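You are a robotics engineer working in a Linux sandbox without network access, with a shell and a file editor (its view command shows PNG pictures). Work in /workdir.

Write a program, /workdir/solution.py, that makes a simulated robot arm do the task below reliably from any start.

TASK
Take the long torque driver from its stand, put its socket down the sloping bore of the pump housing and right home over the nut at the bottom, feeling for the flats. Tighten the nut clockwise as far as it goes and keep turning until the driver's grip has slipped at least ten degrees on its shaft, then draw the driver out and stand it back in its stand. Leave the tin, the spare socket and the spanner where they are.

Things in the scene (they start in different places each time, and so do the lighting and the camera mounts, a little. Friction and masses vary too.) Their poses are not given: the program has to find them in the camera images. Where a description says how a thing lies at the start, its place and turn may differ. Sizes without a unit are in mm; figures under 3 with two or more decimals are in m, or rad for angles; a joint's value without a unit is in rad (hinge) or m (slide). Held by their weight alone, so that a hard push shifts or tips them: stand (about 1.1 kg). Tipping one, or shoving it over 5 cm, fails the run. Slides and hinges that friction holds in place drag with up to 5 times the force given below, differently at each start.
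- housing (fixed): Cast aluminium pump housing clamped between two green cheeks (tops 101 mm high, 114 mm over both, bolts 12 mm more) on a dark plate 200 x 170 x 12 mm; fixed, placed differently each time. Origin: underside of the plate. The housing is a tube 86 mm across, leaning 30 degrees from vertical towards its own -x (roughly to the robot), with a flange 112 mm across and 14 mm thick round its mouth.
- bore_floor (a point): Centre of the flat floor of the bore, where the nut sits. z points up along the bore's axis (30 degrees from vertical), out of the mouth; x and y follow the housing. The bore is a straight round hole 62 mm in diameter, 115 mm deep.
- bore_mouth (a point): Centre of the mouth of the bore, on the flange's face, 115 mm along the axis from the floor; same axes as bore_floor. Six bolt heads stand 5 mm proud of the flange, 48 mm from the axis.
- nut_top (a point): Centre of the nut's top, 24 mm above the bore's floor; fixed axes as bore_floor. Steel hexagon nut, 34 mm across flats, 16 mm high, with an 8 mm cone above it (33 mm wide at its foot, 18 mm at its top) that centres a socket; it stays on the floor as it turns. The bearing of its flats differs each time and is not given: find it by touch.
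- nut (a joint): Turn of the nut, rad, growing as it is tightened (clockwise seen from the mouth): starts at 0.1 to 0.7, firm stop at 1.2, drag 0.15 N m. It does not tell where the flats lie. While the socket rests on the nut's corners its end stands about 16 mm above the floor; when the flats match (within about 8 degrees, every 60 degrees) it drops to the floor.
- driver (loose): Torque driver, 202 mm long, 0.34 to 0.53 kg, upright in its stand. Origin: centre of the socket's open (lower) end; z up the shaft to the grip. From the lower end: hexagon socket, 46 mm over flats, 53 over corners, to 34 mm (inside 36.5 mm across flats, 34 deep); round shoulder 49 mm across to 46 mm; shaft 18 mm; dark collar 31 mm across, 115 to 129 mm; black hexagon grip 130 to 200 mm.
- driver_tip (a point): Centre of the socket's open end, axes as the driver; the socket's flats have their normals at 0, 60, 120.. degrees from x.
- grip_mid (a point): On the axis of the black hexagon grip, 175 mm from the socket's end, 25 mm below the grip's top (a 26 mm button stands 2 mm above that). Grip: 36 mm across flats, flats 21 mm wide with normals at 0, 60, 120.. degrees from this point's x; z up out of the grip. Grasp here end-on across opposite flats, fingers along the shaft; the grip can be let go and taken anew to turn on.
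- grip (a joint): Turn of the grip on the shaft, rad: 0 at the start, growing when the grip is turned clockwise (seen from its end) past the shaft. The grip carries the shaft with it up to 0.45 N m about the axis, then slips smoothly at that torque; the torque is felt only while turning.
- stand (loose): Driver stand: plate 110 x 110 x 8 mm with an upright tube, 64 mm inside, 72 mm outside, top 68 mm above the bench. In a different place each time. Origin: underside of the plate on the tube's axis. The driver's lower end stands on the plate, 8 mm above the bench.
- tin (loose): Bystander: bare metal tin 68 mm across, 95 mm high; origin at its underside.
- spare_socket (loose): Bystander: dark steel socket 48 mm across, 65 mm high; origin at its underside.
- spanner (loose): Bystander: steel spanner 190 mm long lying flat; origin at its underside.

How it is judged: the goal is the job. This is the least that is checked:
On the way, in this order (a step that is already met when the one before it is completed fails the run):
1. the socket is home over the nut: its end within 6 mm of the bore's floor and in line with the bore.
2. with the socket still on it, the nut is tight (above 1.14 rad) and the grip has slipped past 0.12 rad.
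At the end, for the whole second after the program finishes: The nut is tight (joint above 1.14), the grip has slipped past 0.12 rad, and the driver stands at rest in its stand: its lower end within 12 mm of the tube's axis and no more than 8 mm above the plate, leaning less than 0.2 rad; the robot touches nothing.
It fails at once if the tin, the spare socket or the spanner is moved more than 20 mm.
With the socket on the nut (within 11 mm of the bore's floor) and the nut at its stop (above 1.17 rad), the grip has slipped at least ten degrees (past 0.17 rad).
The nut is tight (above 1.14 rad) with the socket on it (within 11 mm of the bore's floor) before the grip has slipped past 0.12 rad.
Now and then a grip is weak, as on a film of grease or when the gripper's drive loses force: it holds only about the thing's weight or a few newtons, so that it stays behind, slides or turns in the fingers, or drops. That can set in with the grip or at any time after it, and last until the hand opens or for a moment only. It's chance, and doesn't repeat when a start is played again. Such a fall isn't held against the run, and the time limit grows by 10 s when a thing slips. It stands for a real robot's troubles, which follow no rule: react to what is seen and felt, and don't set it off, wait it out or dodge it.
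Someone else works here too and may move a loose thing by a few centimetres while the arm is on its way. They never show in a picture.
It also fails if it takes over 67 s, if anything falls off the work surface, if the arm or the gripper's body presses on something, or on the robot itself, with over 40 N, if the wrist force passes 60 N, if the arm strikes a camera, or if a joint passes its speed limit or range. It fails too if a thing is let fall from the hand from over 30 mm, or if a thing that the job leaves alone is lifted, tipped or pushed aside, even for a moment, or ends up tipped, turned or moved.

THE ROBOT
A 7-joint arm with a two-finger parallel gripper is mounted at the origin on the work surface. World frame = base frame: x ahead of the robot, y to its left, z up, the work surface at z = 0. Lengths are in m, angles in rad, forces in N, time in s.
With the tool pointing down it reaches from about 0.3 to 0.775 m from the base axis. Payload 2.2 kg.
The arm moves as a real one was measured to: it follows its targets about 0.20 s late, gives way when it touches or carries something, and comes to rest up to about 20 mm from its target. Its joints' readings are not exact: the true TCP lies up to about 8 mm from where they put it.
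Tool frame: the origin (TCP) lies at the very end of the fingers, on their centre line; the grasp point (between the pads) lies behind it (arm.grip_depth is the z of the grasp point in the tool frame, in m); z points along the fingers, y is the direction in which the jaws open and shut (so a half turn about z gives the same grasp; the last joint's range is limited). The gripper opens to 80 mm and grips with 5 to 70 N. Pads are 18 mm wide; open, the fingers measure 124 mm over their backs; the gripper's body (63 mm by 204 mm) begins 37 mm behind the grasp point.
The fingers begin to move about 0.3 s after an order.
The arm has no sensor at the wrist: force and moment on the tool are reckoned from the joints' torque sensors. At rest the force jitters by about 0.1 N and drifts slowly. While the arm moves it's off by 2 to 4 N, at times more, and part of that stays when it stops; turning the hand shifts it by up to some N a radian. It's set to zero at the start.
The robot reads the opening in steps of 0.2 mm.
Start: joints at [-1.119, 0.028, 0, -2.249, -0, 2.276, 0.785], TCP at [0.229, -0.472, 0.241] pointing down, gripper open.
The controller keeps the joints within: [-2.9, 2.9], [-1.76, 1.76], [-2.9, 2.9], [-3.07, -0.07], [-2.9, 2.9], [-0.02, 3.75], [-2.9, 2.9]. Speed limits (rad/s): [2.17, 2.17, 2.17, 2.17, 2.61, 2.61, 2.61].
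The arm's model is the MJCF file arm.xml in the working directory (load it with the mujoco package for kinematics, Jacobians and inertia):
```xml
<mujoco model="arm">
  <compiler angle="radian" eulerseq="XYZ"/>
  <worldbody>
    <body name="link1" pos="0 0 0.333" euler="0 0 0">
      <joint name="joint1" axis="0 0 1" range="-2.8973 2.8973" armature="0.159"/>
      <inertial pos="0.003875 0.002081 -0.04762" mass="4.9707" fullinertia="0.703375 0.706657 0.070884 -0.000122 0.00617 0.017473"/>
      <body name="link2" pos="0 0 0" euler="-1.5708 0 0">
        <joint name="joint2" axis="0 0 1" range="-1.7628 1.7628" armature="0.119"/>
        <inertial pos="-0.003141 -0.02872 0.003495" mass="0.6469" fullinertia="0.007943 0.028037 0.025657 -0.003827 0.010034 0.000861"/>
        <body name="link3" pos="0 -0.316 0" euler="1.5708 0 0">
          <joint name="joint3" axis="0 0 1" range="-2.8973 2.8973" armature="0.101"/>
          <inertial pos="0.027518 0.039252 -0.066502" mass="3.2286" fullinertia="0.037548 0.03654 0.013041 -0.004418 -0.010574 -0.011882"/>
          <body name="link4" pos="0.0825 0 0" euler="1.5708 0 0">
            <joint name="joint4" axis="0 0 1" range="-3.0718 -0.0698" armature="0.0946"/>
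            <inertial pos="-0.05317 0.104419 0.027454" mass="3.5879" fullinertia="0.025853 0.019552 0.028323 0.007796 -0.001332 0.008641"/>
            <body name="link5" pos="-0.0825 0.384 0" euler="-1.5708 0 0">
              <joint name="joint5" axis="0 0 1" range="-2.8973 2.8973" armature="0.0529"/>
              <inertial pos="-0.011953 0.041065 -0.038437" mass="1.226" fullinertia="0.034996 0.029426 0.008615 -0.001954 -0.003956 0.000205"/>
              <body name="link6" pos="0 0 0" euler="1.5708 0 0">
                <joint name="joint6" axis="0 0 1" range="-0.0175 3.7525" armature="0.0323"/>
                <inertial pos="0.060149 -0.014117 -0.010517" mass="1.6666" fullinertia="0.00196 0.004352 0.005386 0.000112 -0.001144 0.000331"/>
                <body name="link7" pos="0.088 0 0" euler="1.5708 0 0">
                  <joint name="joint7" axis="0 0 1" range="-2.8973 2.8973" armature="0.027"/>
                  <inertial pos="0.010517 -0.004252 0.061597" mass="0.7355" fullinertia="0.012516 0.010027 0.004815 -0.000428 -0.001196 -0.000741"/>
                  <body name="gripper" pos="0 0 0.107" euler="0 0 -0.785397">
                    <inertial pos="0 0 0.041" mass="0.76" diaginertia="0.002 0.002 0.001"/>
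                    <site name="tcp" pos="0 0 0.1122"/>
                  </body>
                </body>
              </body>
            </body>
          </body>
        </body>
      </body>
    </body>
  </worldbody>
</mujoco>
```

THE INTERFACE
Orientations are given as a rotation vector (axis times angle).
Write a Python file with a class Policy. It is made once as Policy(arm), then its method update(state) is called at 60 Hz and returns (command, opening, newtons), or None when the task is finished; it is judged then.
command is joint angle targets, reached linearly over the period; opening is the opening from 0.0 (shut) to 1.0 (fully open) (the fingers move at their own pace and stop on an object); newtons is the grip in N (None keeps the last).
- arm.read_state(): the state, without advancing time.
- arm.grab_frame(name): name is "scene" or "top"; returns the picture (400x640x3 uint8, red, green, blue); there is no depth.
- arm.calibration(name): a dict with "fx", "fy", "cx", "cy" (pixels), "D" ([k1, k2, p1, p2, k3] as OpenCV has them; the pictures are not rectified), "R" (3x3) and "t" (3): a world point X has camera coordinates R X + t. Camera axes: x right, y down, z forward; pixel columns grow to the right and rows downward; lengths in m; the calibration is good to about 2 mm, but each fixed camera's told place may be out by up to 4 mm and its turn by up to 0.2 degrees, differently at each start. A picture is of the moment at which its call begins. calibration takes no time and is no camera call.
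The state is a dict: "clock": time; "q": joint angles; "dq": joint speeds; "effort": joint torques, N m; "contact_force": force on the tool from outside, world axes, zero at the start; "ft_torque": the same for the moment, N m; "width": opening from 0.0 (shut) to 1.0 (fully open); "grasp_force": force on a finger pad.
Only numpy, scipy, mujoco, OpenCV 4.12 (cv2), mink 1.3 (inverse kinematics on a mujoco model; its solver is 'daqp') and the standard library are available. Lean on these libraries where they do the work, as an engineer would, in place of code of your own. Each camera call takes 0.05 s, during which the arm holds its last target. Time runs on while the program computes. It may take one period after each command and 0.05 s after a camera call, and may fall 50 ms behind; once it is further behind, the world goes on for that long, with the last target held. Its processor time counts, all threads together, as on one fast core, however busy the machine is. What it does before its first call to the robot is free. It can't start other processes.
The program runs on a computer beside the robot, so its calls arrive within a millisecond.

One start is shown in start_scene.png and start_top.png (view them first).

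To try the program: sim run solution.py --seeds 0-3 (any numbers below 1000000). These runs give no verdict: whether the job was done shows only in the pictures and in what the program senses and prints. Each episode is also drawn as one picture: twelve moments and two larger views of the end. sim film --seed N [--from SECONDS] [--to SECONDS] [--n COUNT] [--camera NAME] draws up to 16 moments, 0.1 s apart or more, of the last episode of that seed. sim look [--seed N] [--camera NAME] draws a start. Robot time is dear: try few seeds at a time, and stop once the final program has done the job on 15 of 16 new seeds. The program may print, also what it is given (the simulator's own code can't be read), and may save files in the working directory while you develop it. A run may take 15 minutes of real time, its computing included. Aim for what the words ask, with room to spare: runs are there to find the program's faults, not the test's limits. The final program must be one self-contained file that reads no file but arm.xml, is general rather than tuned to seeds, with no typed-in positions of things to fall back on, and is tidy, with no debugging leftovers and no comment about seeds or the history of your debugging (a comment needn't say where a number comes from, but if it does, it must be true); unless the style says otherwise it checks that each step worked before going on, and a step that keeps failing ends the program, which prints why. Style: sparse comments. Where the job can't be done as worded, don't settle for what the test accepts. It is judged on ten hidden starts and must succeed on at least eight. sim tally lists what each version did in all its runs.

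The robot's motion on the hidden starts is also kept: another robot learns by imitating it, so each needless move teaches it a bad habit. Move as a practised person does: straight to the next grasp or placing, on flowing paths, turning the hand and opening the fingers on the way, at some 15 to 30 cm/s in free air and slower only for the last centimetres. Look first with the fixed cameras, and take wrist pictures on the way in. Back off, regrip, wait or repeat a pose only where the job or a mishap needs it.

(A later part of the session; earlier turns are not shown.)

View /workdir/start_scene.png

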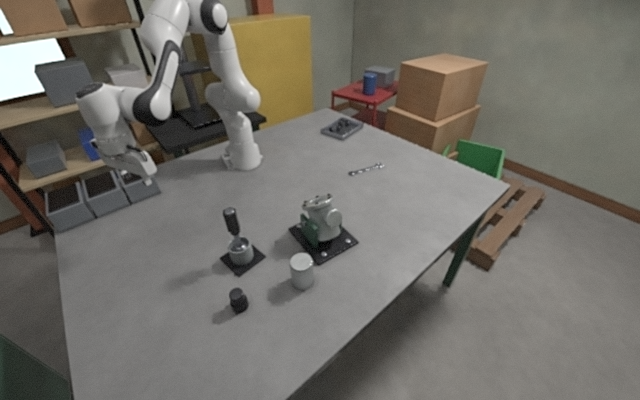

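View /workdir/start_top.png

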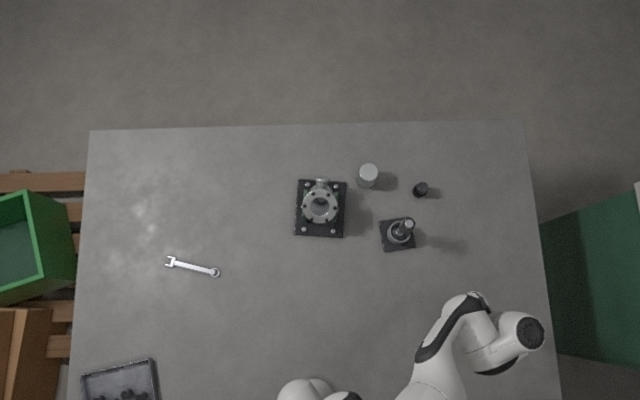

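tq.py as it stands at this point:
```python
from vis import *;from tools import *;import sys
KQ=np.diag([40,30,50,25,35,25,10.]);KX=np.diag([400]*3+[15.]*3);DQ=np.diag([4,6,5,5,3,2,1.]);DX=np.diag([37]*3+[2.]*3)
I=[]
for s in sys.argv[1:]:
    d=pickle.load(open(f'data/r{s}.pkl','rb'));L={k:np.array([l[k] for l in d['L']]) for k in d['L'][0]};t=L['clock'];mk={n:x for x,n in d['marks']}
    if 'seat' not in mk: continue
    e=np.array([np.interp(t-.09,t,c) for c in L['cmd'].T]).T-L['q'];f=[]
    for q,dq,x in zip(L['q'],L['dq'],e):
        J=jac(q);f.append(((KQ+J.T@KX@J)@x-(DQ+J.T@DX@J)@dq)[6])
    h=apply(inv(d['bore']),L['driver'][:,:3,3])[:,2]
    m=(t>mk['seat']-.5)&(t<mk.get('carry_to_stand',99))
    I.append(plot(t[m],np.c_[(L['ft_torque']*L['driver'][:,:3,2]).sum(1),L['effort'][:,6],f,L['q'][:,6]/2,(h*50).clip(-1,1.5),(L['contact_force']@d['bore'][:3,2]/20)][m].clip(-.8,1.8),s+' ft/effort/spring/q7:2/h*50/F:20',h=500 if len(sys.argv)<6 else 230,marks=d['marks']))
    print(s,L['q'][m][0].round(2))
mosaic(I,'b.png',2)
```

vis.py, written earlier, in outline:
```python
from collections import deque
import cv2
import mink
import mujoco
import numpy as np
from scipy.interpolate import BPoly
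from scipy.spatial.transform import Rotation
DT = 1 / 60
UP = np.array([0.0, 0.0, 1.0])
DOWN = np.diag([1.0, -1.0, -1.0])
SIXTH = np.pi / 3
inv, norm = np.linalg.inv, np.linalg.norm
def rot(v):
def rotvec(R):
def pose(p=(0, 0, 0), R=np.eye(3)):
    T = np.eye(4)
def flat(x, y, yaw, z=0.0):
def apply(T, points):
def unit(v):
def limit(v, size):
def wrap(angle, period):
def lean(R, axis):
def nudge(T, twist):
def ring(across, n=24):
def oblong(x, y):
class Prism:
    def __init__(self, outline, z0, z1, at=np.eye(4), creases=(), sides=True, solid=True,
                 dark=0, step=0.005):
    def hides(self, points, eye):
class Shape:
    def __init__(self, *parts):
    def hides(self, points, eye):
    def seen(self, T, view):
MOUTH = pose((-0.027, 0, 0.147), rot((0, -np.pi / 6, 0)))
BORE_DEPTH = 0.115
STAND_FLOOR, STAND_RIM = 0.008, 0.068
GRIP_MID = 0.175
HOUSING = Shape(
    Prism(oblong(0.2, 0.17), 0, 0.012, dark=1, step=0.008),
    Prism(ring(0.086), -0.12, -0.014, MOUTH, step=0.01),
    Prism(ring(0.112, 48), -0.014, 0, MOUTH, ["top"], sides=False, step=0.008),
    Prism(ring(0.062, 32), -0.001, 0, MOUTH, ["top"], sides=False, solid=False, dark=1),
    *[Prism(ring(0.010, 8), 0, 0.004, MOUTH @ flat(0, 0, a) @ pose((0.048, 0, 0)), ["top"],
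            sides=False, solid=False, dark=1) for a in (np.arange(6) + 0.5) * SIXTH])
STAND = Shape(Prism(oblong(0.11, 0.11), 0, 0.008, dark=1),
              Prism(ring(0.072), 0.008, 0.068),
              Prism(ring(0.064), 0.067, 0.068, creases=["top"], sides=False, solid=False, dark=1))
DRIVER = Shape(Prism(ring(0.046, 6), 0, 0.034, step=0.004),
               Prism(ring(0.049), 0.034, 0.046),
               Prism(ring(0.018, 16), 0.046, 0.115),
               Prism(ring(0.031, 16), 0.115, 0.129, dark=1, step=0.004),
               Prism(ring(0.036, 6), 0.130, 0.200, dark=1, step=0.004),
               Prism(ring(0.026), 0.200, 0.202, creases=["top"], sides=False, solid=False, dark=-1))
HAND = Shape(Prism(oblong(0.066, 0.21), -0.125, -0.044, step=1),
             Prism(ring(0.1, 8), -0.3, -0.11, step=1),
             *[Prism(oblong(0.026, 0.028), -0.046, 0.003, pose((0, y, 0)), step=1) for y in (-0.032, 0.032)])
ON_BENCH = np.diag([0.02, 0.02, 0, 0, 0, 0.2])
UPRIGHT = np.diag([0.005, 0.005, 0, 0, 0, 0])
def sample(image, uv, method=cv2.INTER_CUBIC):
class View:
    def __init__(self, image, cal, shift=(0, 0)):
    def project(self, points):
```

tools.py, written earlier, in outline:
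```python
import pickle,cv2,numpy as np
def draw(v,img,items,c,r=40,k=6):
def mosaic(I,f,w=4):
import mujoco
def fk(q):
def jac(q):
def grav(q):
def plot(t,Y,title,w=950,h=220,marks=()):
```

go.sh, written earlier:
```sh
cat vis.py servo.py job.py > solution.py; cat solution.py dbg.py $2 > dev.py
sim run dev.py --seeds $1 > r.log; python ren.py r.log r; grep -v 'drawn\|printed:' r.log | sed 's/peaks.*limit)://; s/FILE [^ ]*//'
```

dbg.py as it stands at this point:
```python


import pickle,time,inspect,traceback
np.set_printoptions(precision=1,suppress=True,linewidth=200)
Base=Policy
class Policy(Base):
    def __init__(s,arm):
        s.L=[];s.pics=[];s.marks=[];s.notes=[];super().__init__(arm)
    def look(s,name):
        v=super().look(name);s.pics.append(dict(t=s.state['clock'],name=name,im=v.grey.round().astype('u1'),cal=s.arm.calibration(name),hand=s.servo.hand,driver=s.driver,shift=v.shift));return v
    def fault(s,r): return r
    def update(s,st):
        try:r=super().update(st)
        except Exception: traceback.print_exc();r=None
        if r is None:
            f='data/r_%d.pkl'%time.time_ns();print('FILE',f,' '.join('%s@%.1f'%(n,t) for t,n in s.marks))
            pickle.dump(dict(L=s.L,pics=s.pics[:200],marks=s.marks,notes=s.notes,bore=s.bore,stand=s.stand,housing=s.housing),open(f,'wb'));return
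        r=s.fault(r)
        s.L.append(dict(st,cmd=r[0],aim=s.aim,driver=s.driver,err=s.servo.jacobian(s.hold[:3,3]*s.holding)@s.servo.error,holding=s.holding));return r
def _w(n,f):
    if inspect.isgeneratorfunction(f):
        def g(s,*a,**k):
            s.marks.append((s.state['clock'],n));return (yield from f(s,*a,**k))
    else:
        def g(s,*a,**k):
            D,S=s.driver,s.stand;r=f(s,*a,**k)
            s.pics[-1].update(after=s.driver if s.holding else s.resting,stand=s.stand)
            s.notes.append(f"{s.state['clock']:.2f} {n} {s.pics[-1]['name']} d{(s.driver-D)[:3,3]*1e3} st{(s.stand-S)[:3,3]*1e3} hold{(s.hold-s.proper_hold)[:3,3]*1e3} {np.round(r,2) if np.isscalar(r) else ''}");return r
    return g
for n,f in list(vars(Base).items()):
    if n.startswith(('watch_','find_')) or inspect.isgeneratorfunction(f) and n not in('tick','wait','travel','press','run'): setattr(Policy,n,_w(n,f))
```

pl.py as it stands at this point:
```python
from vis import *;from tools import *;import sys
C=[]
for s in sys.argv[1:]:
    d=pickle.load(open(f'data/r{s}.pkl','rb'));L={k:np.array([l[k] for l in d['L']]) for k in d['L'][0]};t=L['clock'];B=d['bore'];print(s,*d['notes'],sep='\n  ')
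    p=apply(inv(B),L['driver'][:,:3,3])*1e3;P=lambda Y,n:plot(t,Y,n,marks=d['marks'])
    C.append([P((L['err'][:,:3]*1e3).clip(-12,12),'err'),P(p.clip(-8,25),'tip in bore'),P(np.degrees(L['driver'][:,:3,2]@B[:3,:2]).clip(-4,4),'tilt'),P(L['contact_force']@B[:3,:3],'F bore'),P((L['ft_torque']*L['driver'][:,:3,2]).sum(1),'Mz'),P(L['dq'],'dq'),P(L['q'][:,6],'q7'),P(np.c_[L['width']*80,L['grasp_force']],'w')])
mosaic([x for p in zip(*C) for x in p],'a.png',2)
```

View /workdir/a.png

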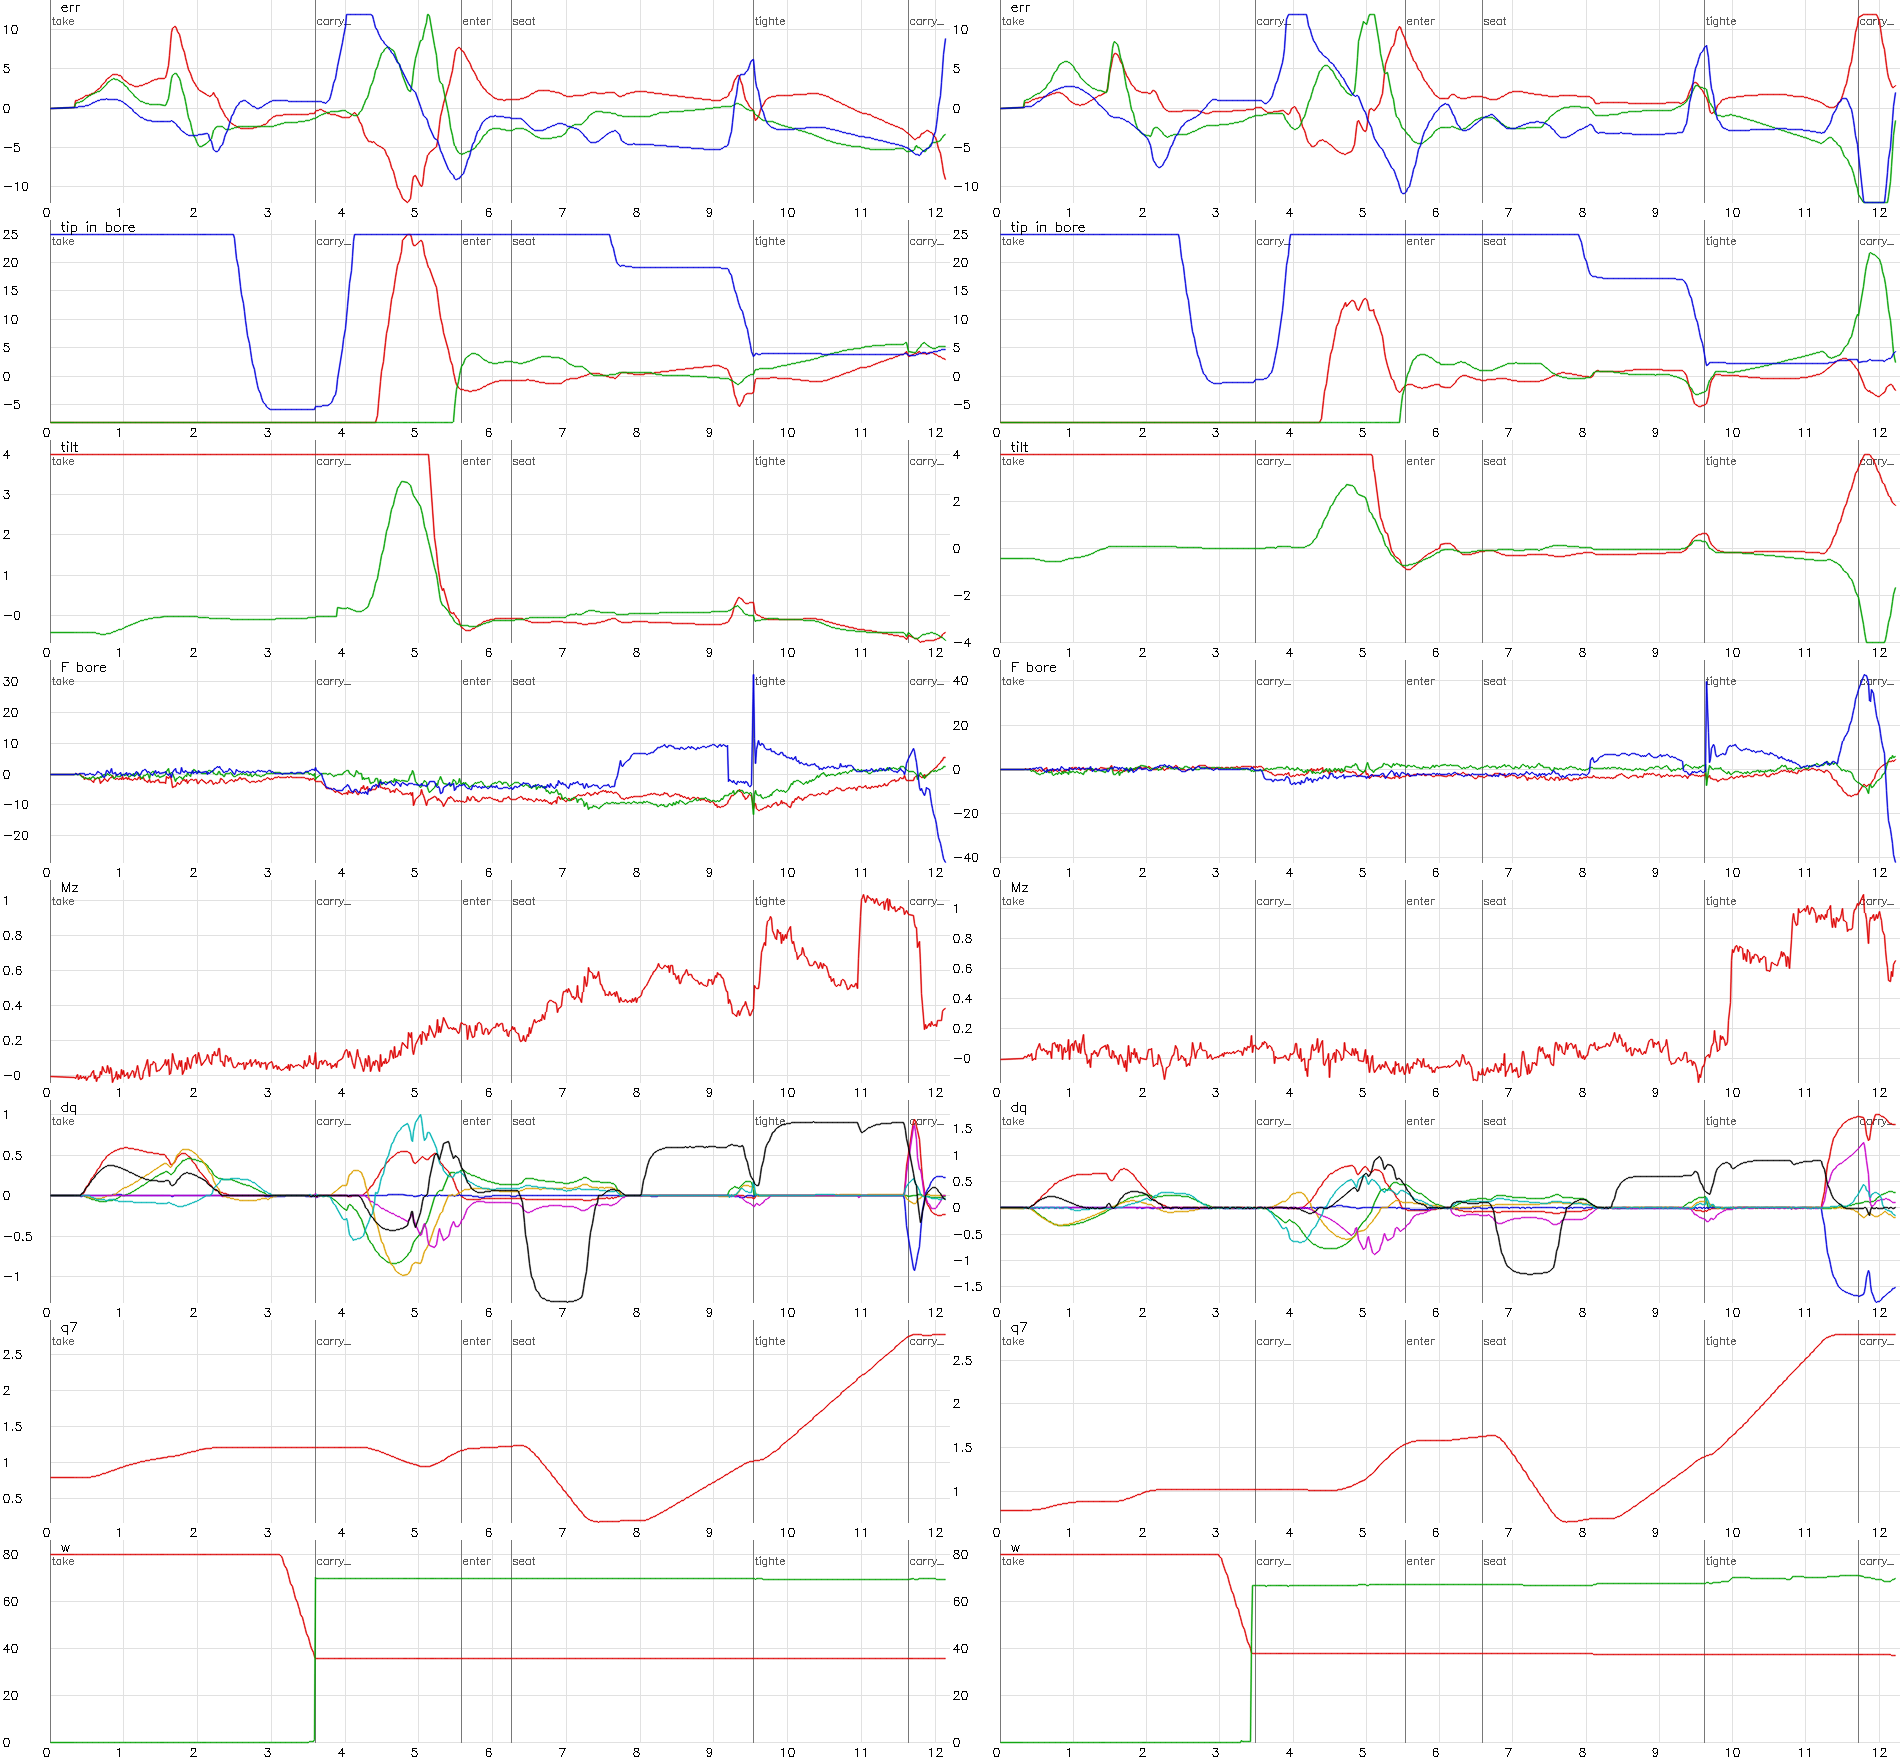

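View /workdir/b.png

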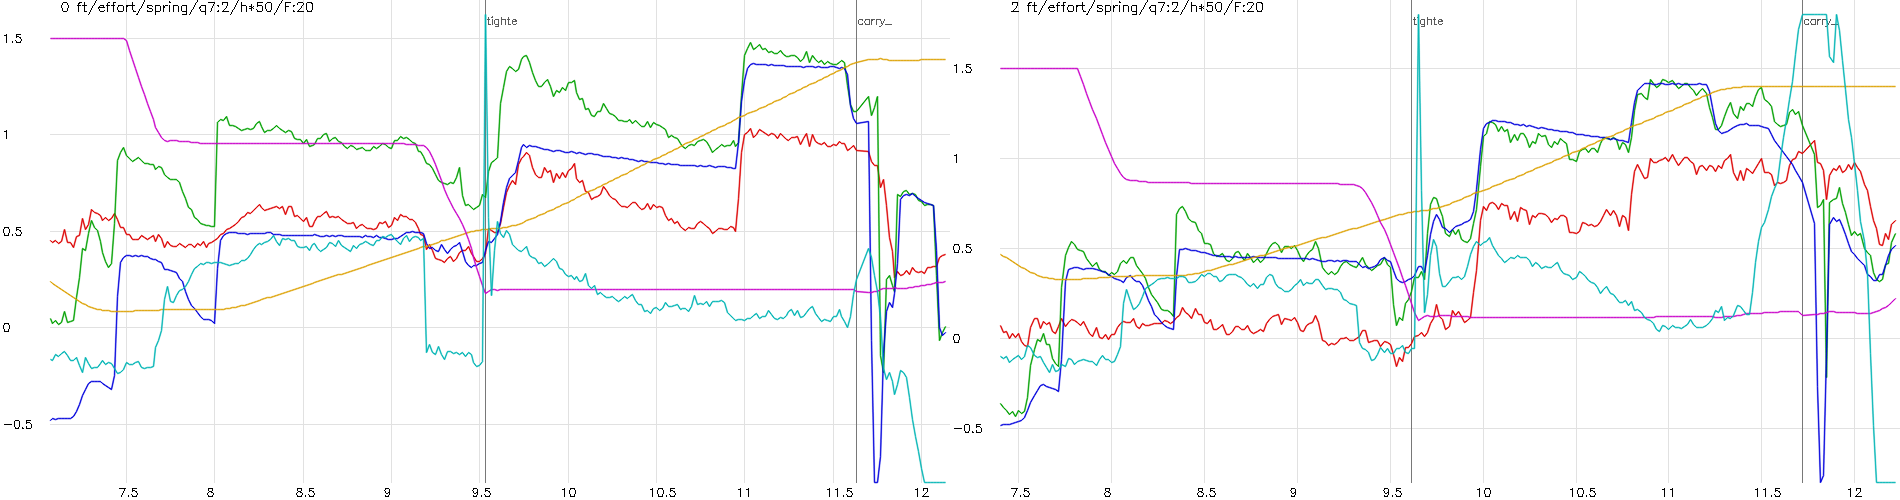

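```bash
cd /workdir; sed -i "s/{np.round(r,2) if np.isscalar(r) else ''}/{r}/" dbg.py; sh go.sh 0,2 | tail -30;  python pl.py 0 2; python tq.py 0 2
```

```text
seed 0: ran (44.25 s, 0.28 s of it while the program computed)
   {'wrist_N': 29.78, 'joint_speed': 0.82}
    Mishap at 12.3 s: the wrist can turn no further.
    Mishap at 26.6 s: the socket does not go home.
    Mishap at 31.2 s: the grip is weak.
    The socket caught on the rim.
    The socket caught on the rim.
    The socket caught on the rim.
    The socket caught on the rim.
    The socket caught on the rim.
    The socket caught on the rim.
    The socket caught on the rim.
    The socket caught on the rim.
    Giving up: the socket keeps catching on the rim.
     work@0.0 take@0.0 close@2.9 lift@3.3 carry_to_bore@3.8 enter@5.3 descend@6.2 seat@7.6 recover@12.3 let_go@12.3 work@13.2 take@13.2 close@15.3 seat@18.6 recover@26.6 let_go@26.6 work@27.5 take@27.5 close@29.7 seat@30.9 recover@31.2 let_go@31.2 work@32.1 take@32.1 close@33.1 seat@34.1 tighten@34.2 draw_out@36.4 carry_to_stand@37.5 enter@39.1
seed 2: ran (20.92 s, 0.27 s of it while the program computed)
   {'wrist_N': 10.81, 'joint_speed': 0.67}
    Mishap at 7.9 s: the grip is weak.
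    Done: the nut is tight and the driver is back in its stand.
     work@0.0 take@0.0 close@2.8 lift@3.2 carry_to_bore@3.7 enter@5.3 descend@6.1 seat@7.9 recover@7.9 let_go@7.9 work@8.8 take@8.8 close@10.6 seat@11.6 tighten@11.8 draw_out@13.6 carry_to_stand@14.7 enter@16.3 lower@17.1 leave@18.1 let_go@18.1
2 run
0
  0.00 find_in_stand scene d[0. 0. 0.] st[0. 0. 0.] hold[0. 0. 0.] True
  1.47 watch_stand scene d[0. 0. 0.] st[ 0.6 -0.8  0. ] hold[0. 0. 0.] None
  2.05 watch_stand scene d[0. 0. 0.] st[-0.2  0.2  0. ] hold[0. 0. 0.] None
  3.72 watch_driver scene d[-1.4  1.7  0.4] st[0. 0. 0.] hold[-1.7  0.2  0.4] None
  4.55 watch_driver scene d[2.  2.  1.8] st[0. 0. 0.] hold[ 2.1 -0.1 -0.9] None
  4.78 watch_driver top d[0.3 0.4 0.3] st[0. 0. 0.] hold[ 2.7 -0.2 -0.9] None
  4.97 watch_driver top d[ 0.3 -0.4  0.2] st[0. 0. 0.] hold[ 2.5  0.  -0.6] None
  5.17 watch_driver scene d[-0.4  0.1  0.5] st[0. 0. 0.] hold[ 2.8  0.1 -1.3] None
  13.20 find_in_bore scene d[0. 0. 0.] st[0. 0. 0.] hold[0. 0. 0.] True
  27.53 find_in_bore scene d[0. 0. 0.] st[0. 0. 0.] hold[0. 0. 0.] True
  31.10 watch_driver scene d[-3.7  8.1  5.2] st[0. 0. 0.] hold[-7.6 -0.2 -7.1] None
  32.07 find_in_bore scene d[0. 0. 0.] st[0. 0. 0.] hold[0. 0. 0.] True
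  34.25 watch_driver scene d[-0.6 -0.3 -0.1] st[0. 0. 0.] hold[ 0.3  0.  -0.7] None
  37.15 watch_driver scene d[-0.8  0.2 -0.5] st[0. 0. 0.] hold[ 0.7 -0.  -0.8] None
  38.22 watch_stand scene d[0. 0. 0.] st[ 0.6 -0.2  0. ] hold[ 0.7 -0.  -0.8] None
  38.48 watch_driver scene d[-1.6  1.5 -1. ] st[0. 0. 0.] hold[ 2.   0.  -0.8] None
  38.73 watch_stand scene d[0. 0. 0.] st[-1.   0.4  0. ] hold[ 2.   0.  -0.8] None
  38.90 watch_driver scene d[-0.8  0.7  0. ] st[0. 0. 0.] hold[ 2.6  0.2 -1. ] None
  39.62 watch_driver scene d[-0.5  1.   0.2] st[0. 0. 0.] hold[ 3.   0.4 -1.2] None
  40.08 watch_driver scene d[-0.4  0.5  0.3] st[0. 0. 0.] hold[ 3.3  0.6 -1.3] None
  40.63 watch_driver scene d[-0.4  0.8  0.4] st[0. 0. 0.] hold[ 3.6  0.9 -1.5] None
  41.17 watch_driver scene d[-0.4  0.1  0.3] st[0. 0. 0.] hold[ 3.8  1.  -1.7] None
  41.72 watch_driver scene d[-0.5  0.4  0.3] st[0. 0. 0.] hold[ 4.   1.1 -1.8] None
  42.25 watch_driver scene d[-0.3  0.3  0.3] st[0. 0. 0.] hold[ 4.2  1.3 -1.9] None
  42.80 watch_driver scene d[-0.5  0.1  0.2] st[0. 0. 0.] hold[ 4.4  1.3 -2.1] None
2
  0.00 find_in_stand scene d[0. 0. 0.] st[0. 0. 0.] hold[0. 0. 0.] True
  1.38 watch_stand scene d[0. 0. 0.] st[ 1.  -0.4  0. ] hold[0. 0. 0.] None
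  1.97 watch_stand scene d[0. 0. 0.] st[0.  0.1 0. ] hold[0. 0. 0.] None
  3.62 watch_driver scene d[0.2 3.5 0.5] st[0. 0. 0.] hold[-1.2  0.1  0.4] None
  4.50 watch_driver scene d[-10.9   2.8  -7. ] st[0. 0. 0.] hold[-13.2  -1.3   4.3] None
  4.73 watch_driver top d[ 1.5 -0.2  0.8] st[0. 0. 0.] hold[-12.1  -1.3   4.4] None
  4.93 watch_driver top d[ 1.1 -0.7  0.3] st[0. 0. 0.] hold[-11.9  -1.1   4.8] None
  5.13 watch_driver scene d[-0.2  0.4  2.1] st[0. 0. 0.] hold[-10.1  -1.    3.3] None
  8.80 find_in_bore scene d[0. 0. 0.] st[0. 0. 0.] hold[0. 0. 0.] True
  11.83 watch_driver scene d[-0.8 -0.9 -1.5] st[0. 0. 0.] hold[-0.5 -0.   0.9] None
  14.28 watch_driver scene d[-1.2 -0.6 -0.5] st[0. 0. 0.] hold[-1.8  0.1  0.8] None
  15.42 watch_stand scene d[0. 0. 0.] st[-0.4 -0.1  0. ] hold[-1.8  0.1  0.8] None
  15.68 watch_driver scene d[-0.3  1.1  0.1] st[0. 0. 0.] hold[-1.3  0.1 -0.3] None
  15.95 watch_stand scene d[0. 0. 0.] st[-0.4  0.4  0. ] hold[-1.3  0.1 -0.3] None
  16.10 watch_driver scene d[-0.2  0.8  0.1] st[0. 0. 0.] hold[-1.1  0.2 -0.4] None
  19.52 find_in_stand scene d[0. 0. 0.] st[0. 0. 0.] hold[0. 0. 0.] True
0 [ 0.23  0.55 -0.01 -1.61  2.71  3.66 -0.26]
2 [ 0.33  0.02 -0.   -2.53 -1.62  2.86  0.68]
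```

View /workdir/a.png

```bash
cd /workdir; cat > ov.py <<'E'
from vis import *;from tools import *;import sys
I=[]
for s in sys.argv[1:]:
    s,*r=s.split(':');d=pickle.load(open(f'data/r{s}.pkl','rb'))
    for p in d['pics'][2:]:
        if r and not float(r[0])<=p['t']<=float(r[1]):continue
        im=np.dstack([p['im']]*3);v=View(im,p['cal'],p['shift']);v.blockers=[(HAND,p['hand']),(HOUSING,d['housing'])];T=p.get('after',p['driver'])
        I.append(draw(v,im,[(DRIVER,T),(STAND,p.get('stand',d['stand']))],apply(T,[0,0,.08]),39,4));cv2.putText(I[-1],f"{s} {p['t']:.2f}",(3,15),0,.5,(255,0,0))
mosaic(I[:30],'c.png',6)
E
python ov.py 2:3:12 0:3:40
```

View /workdir/c.png

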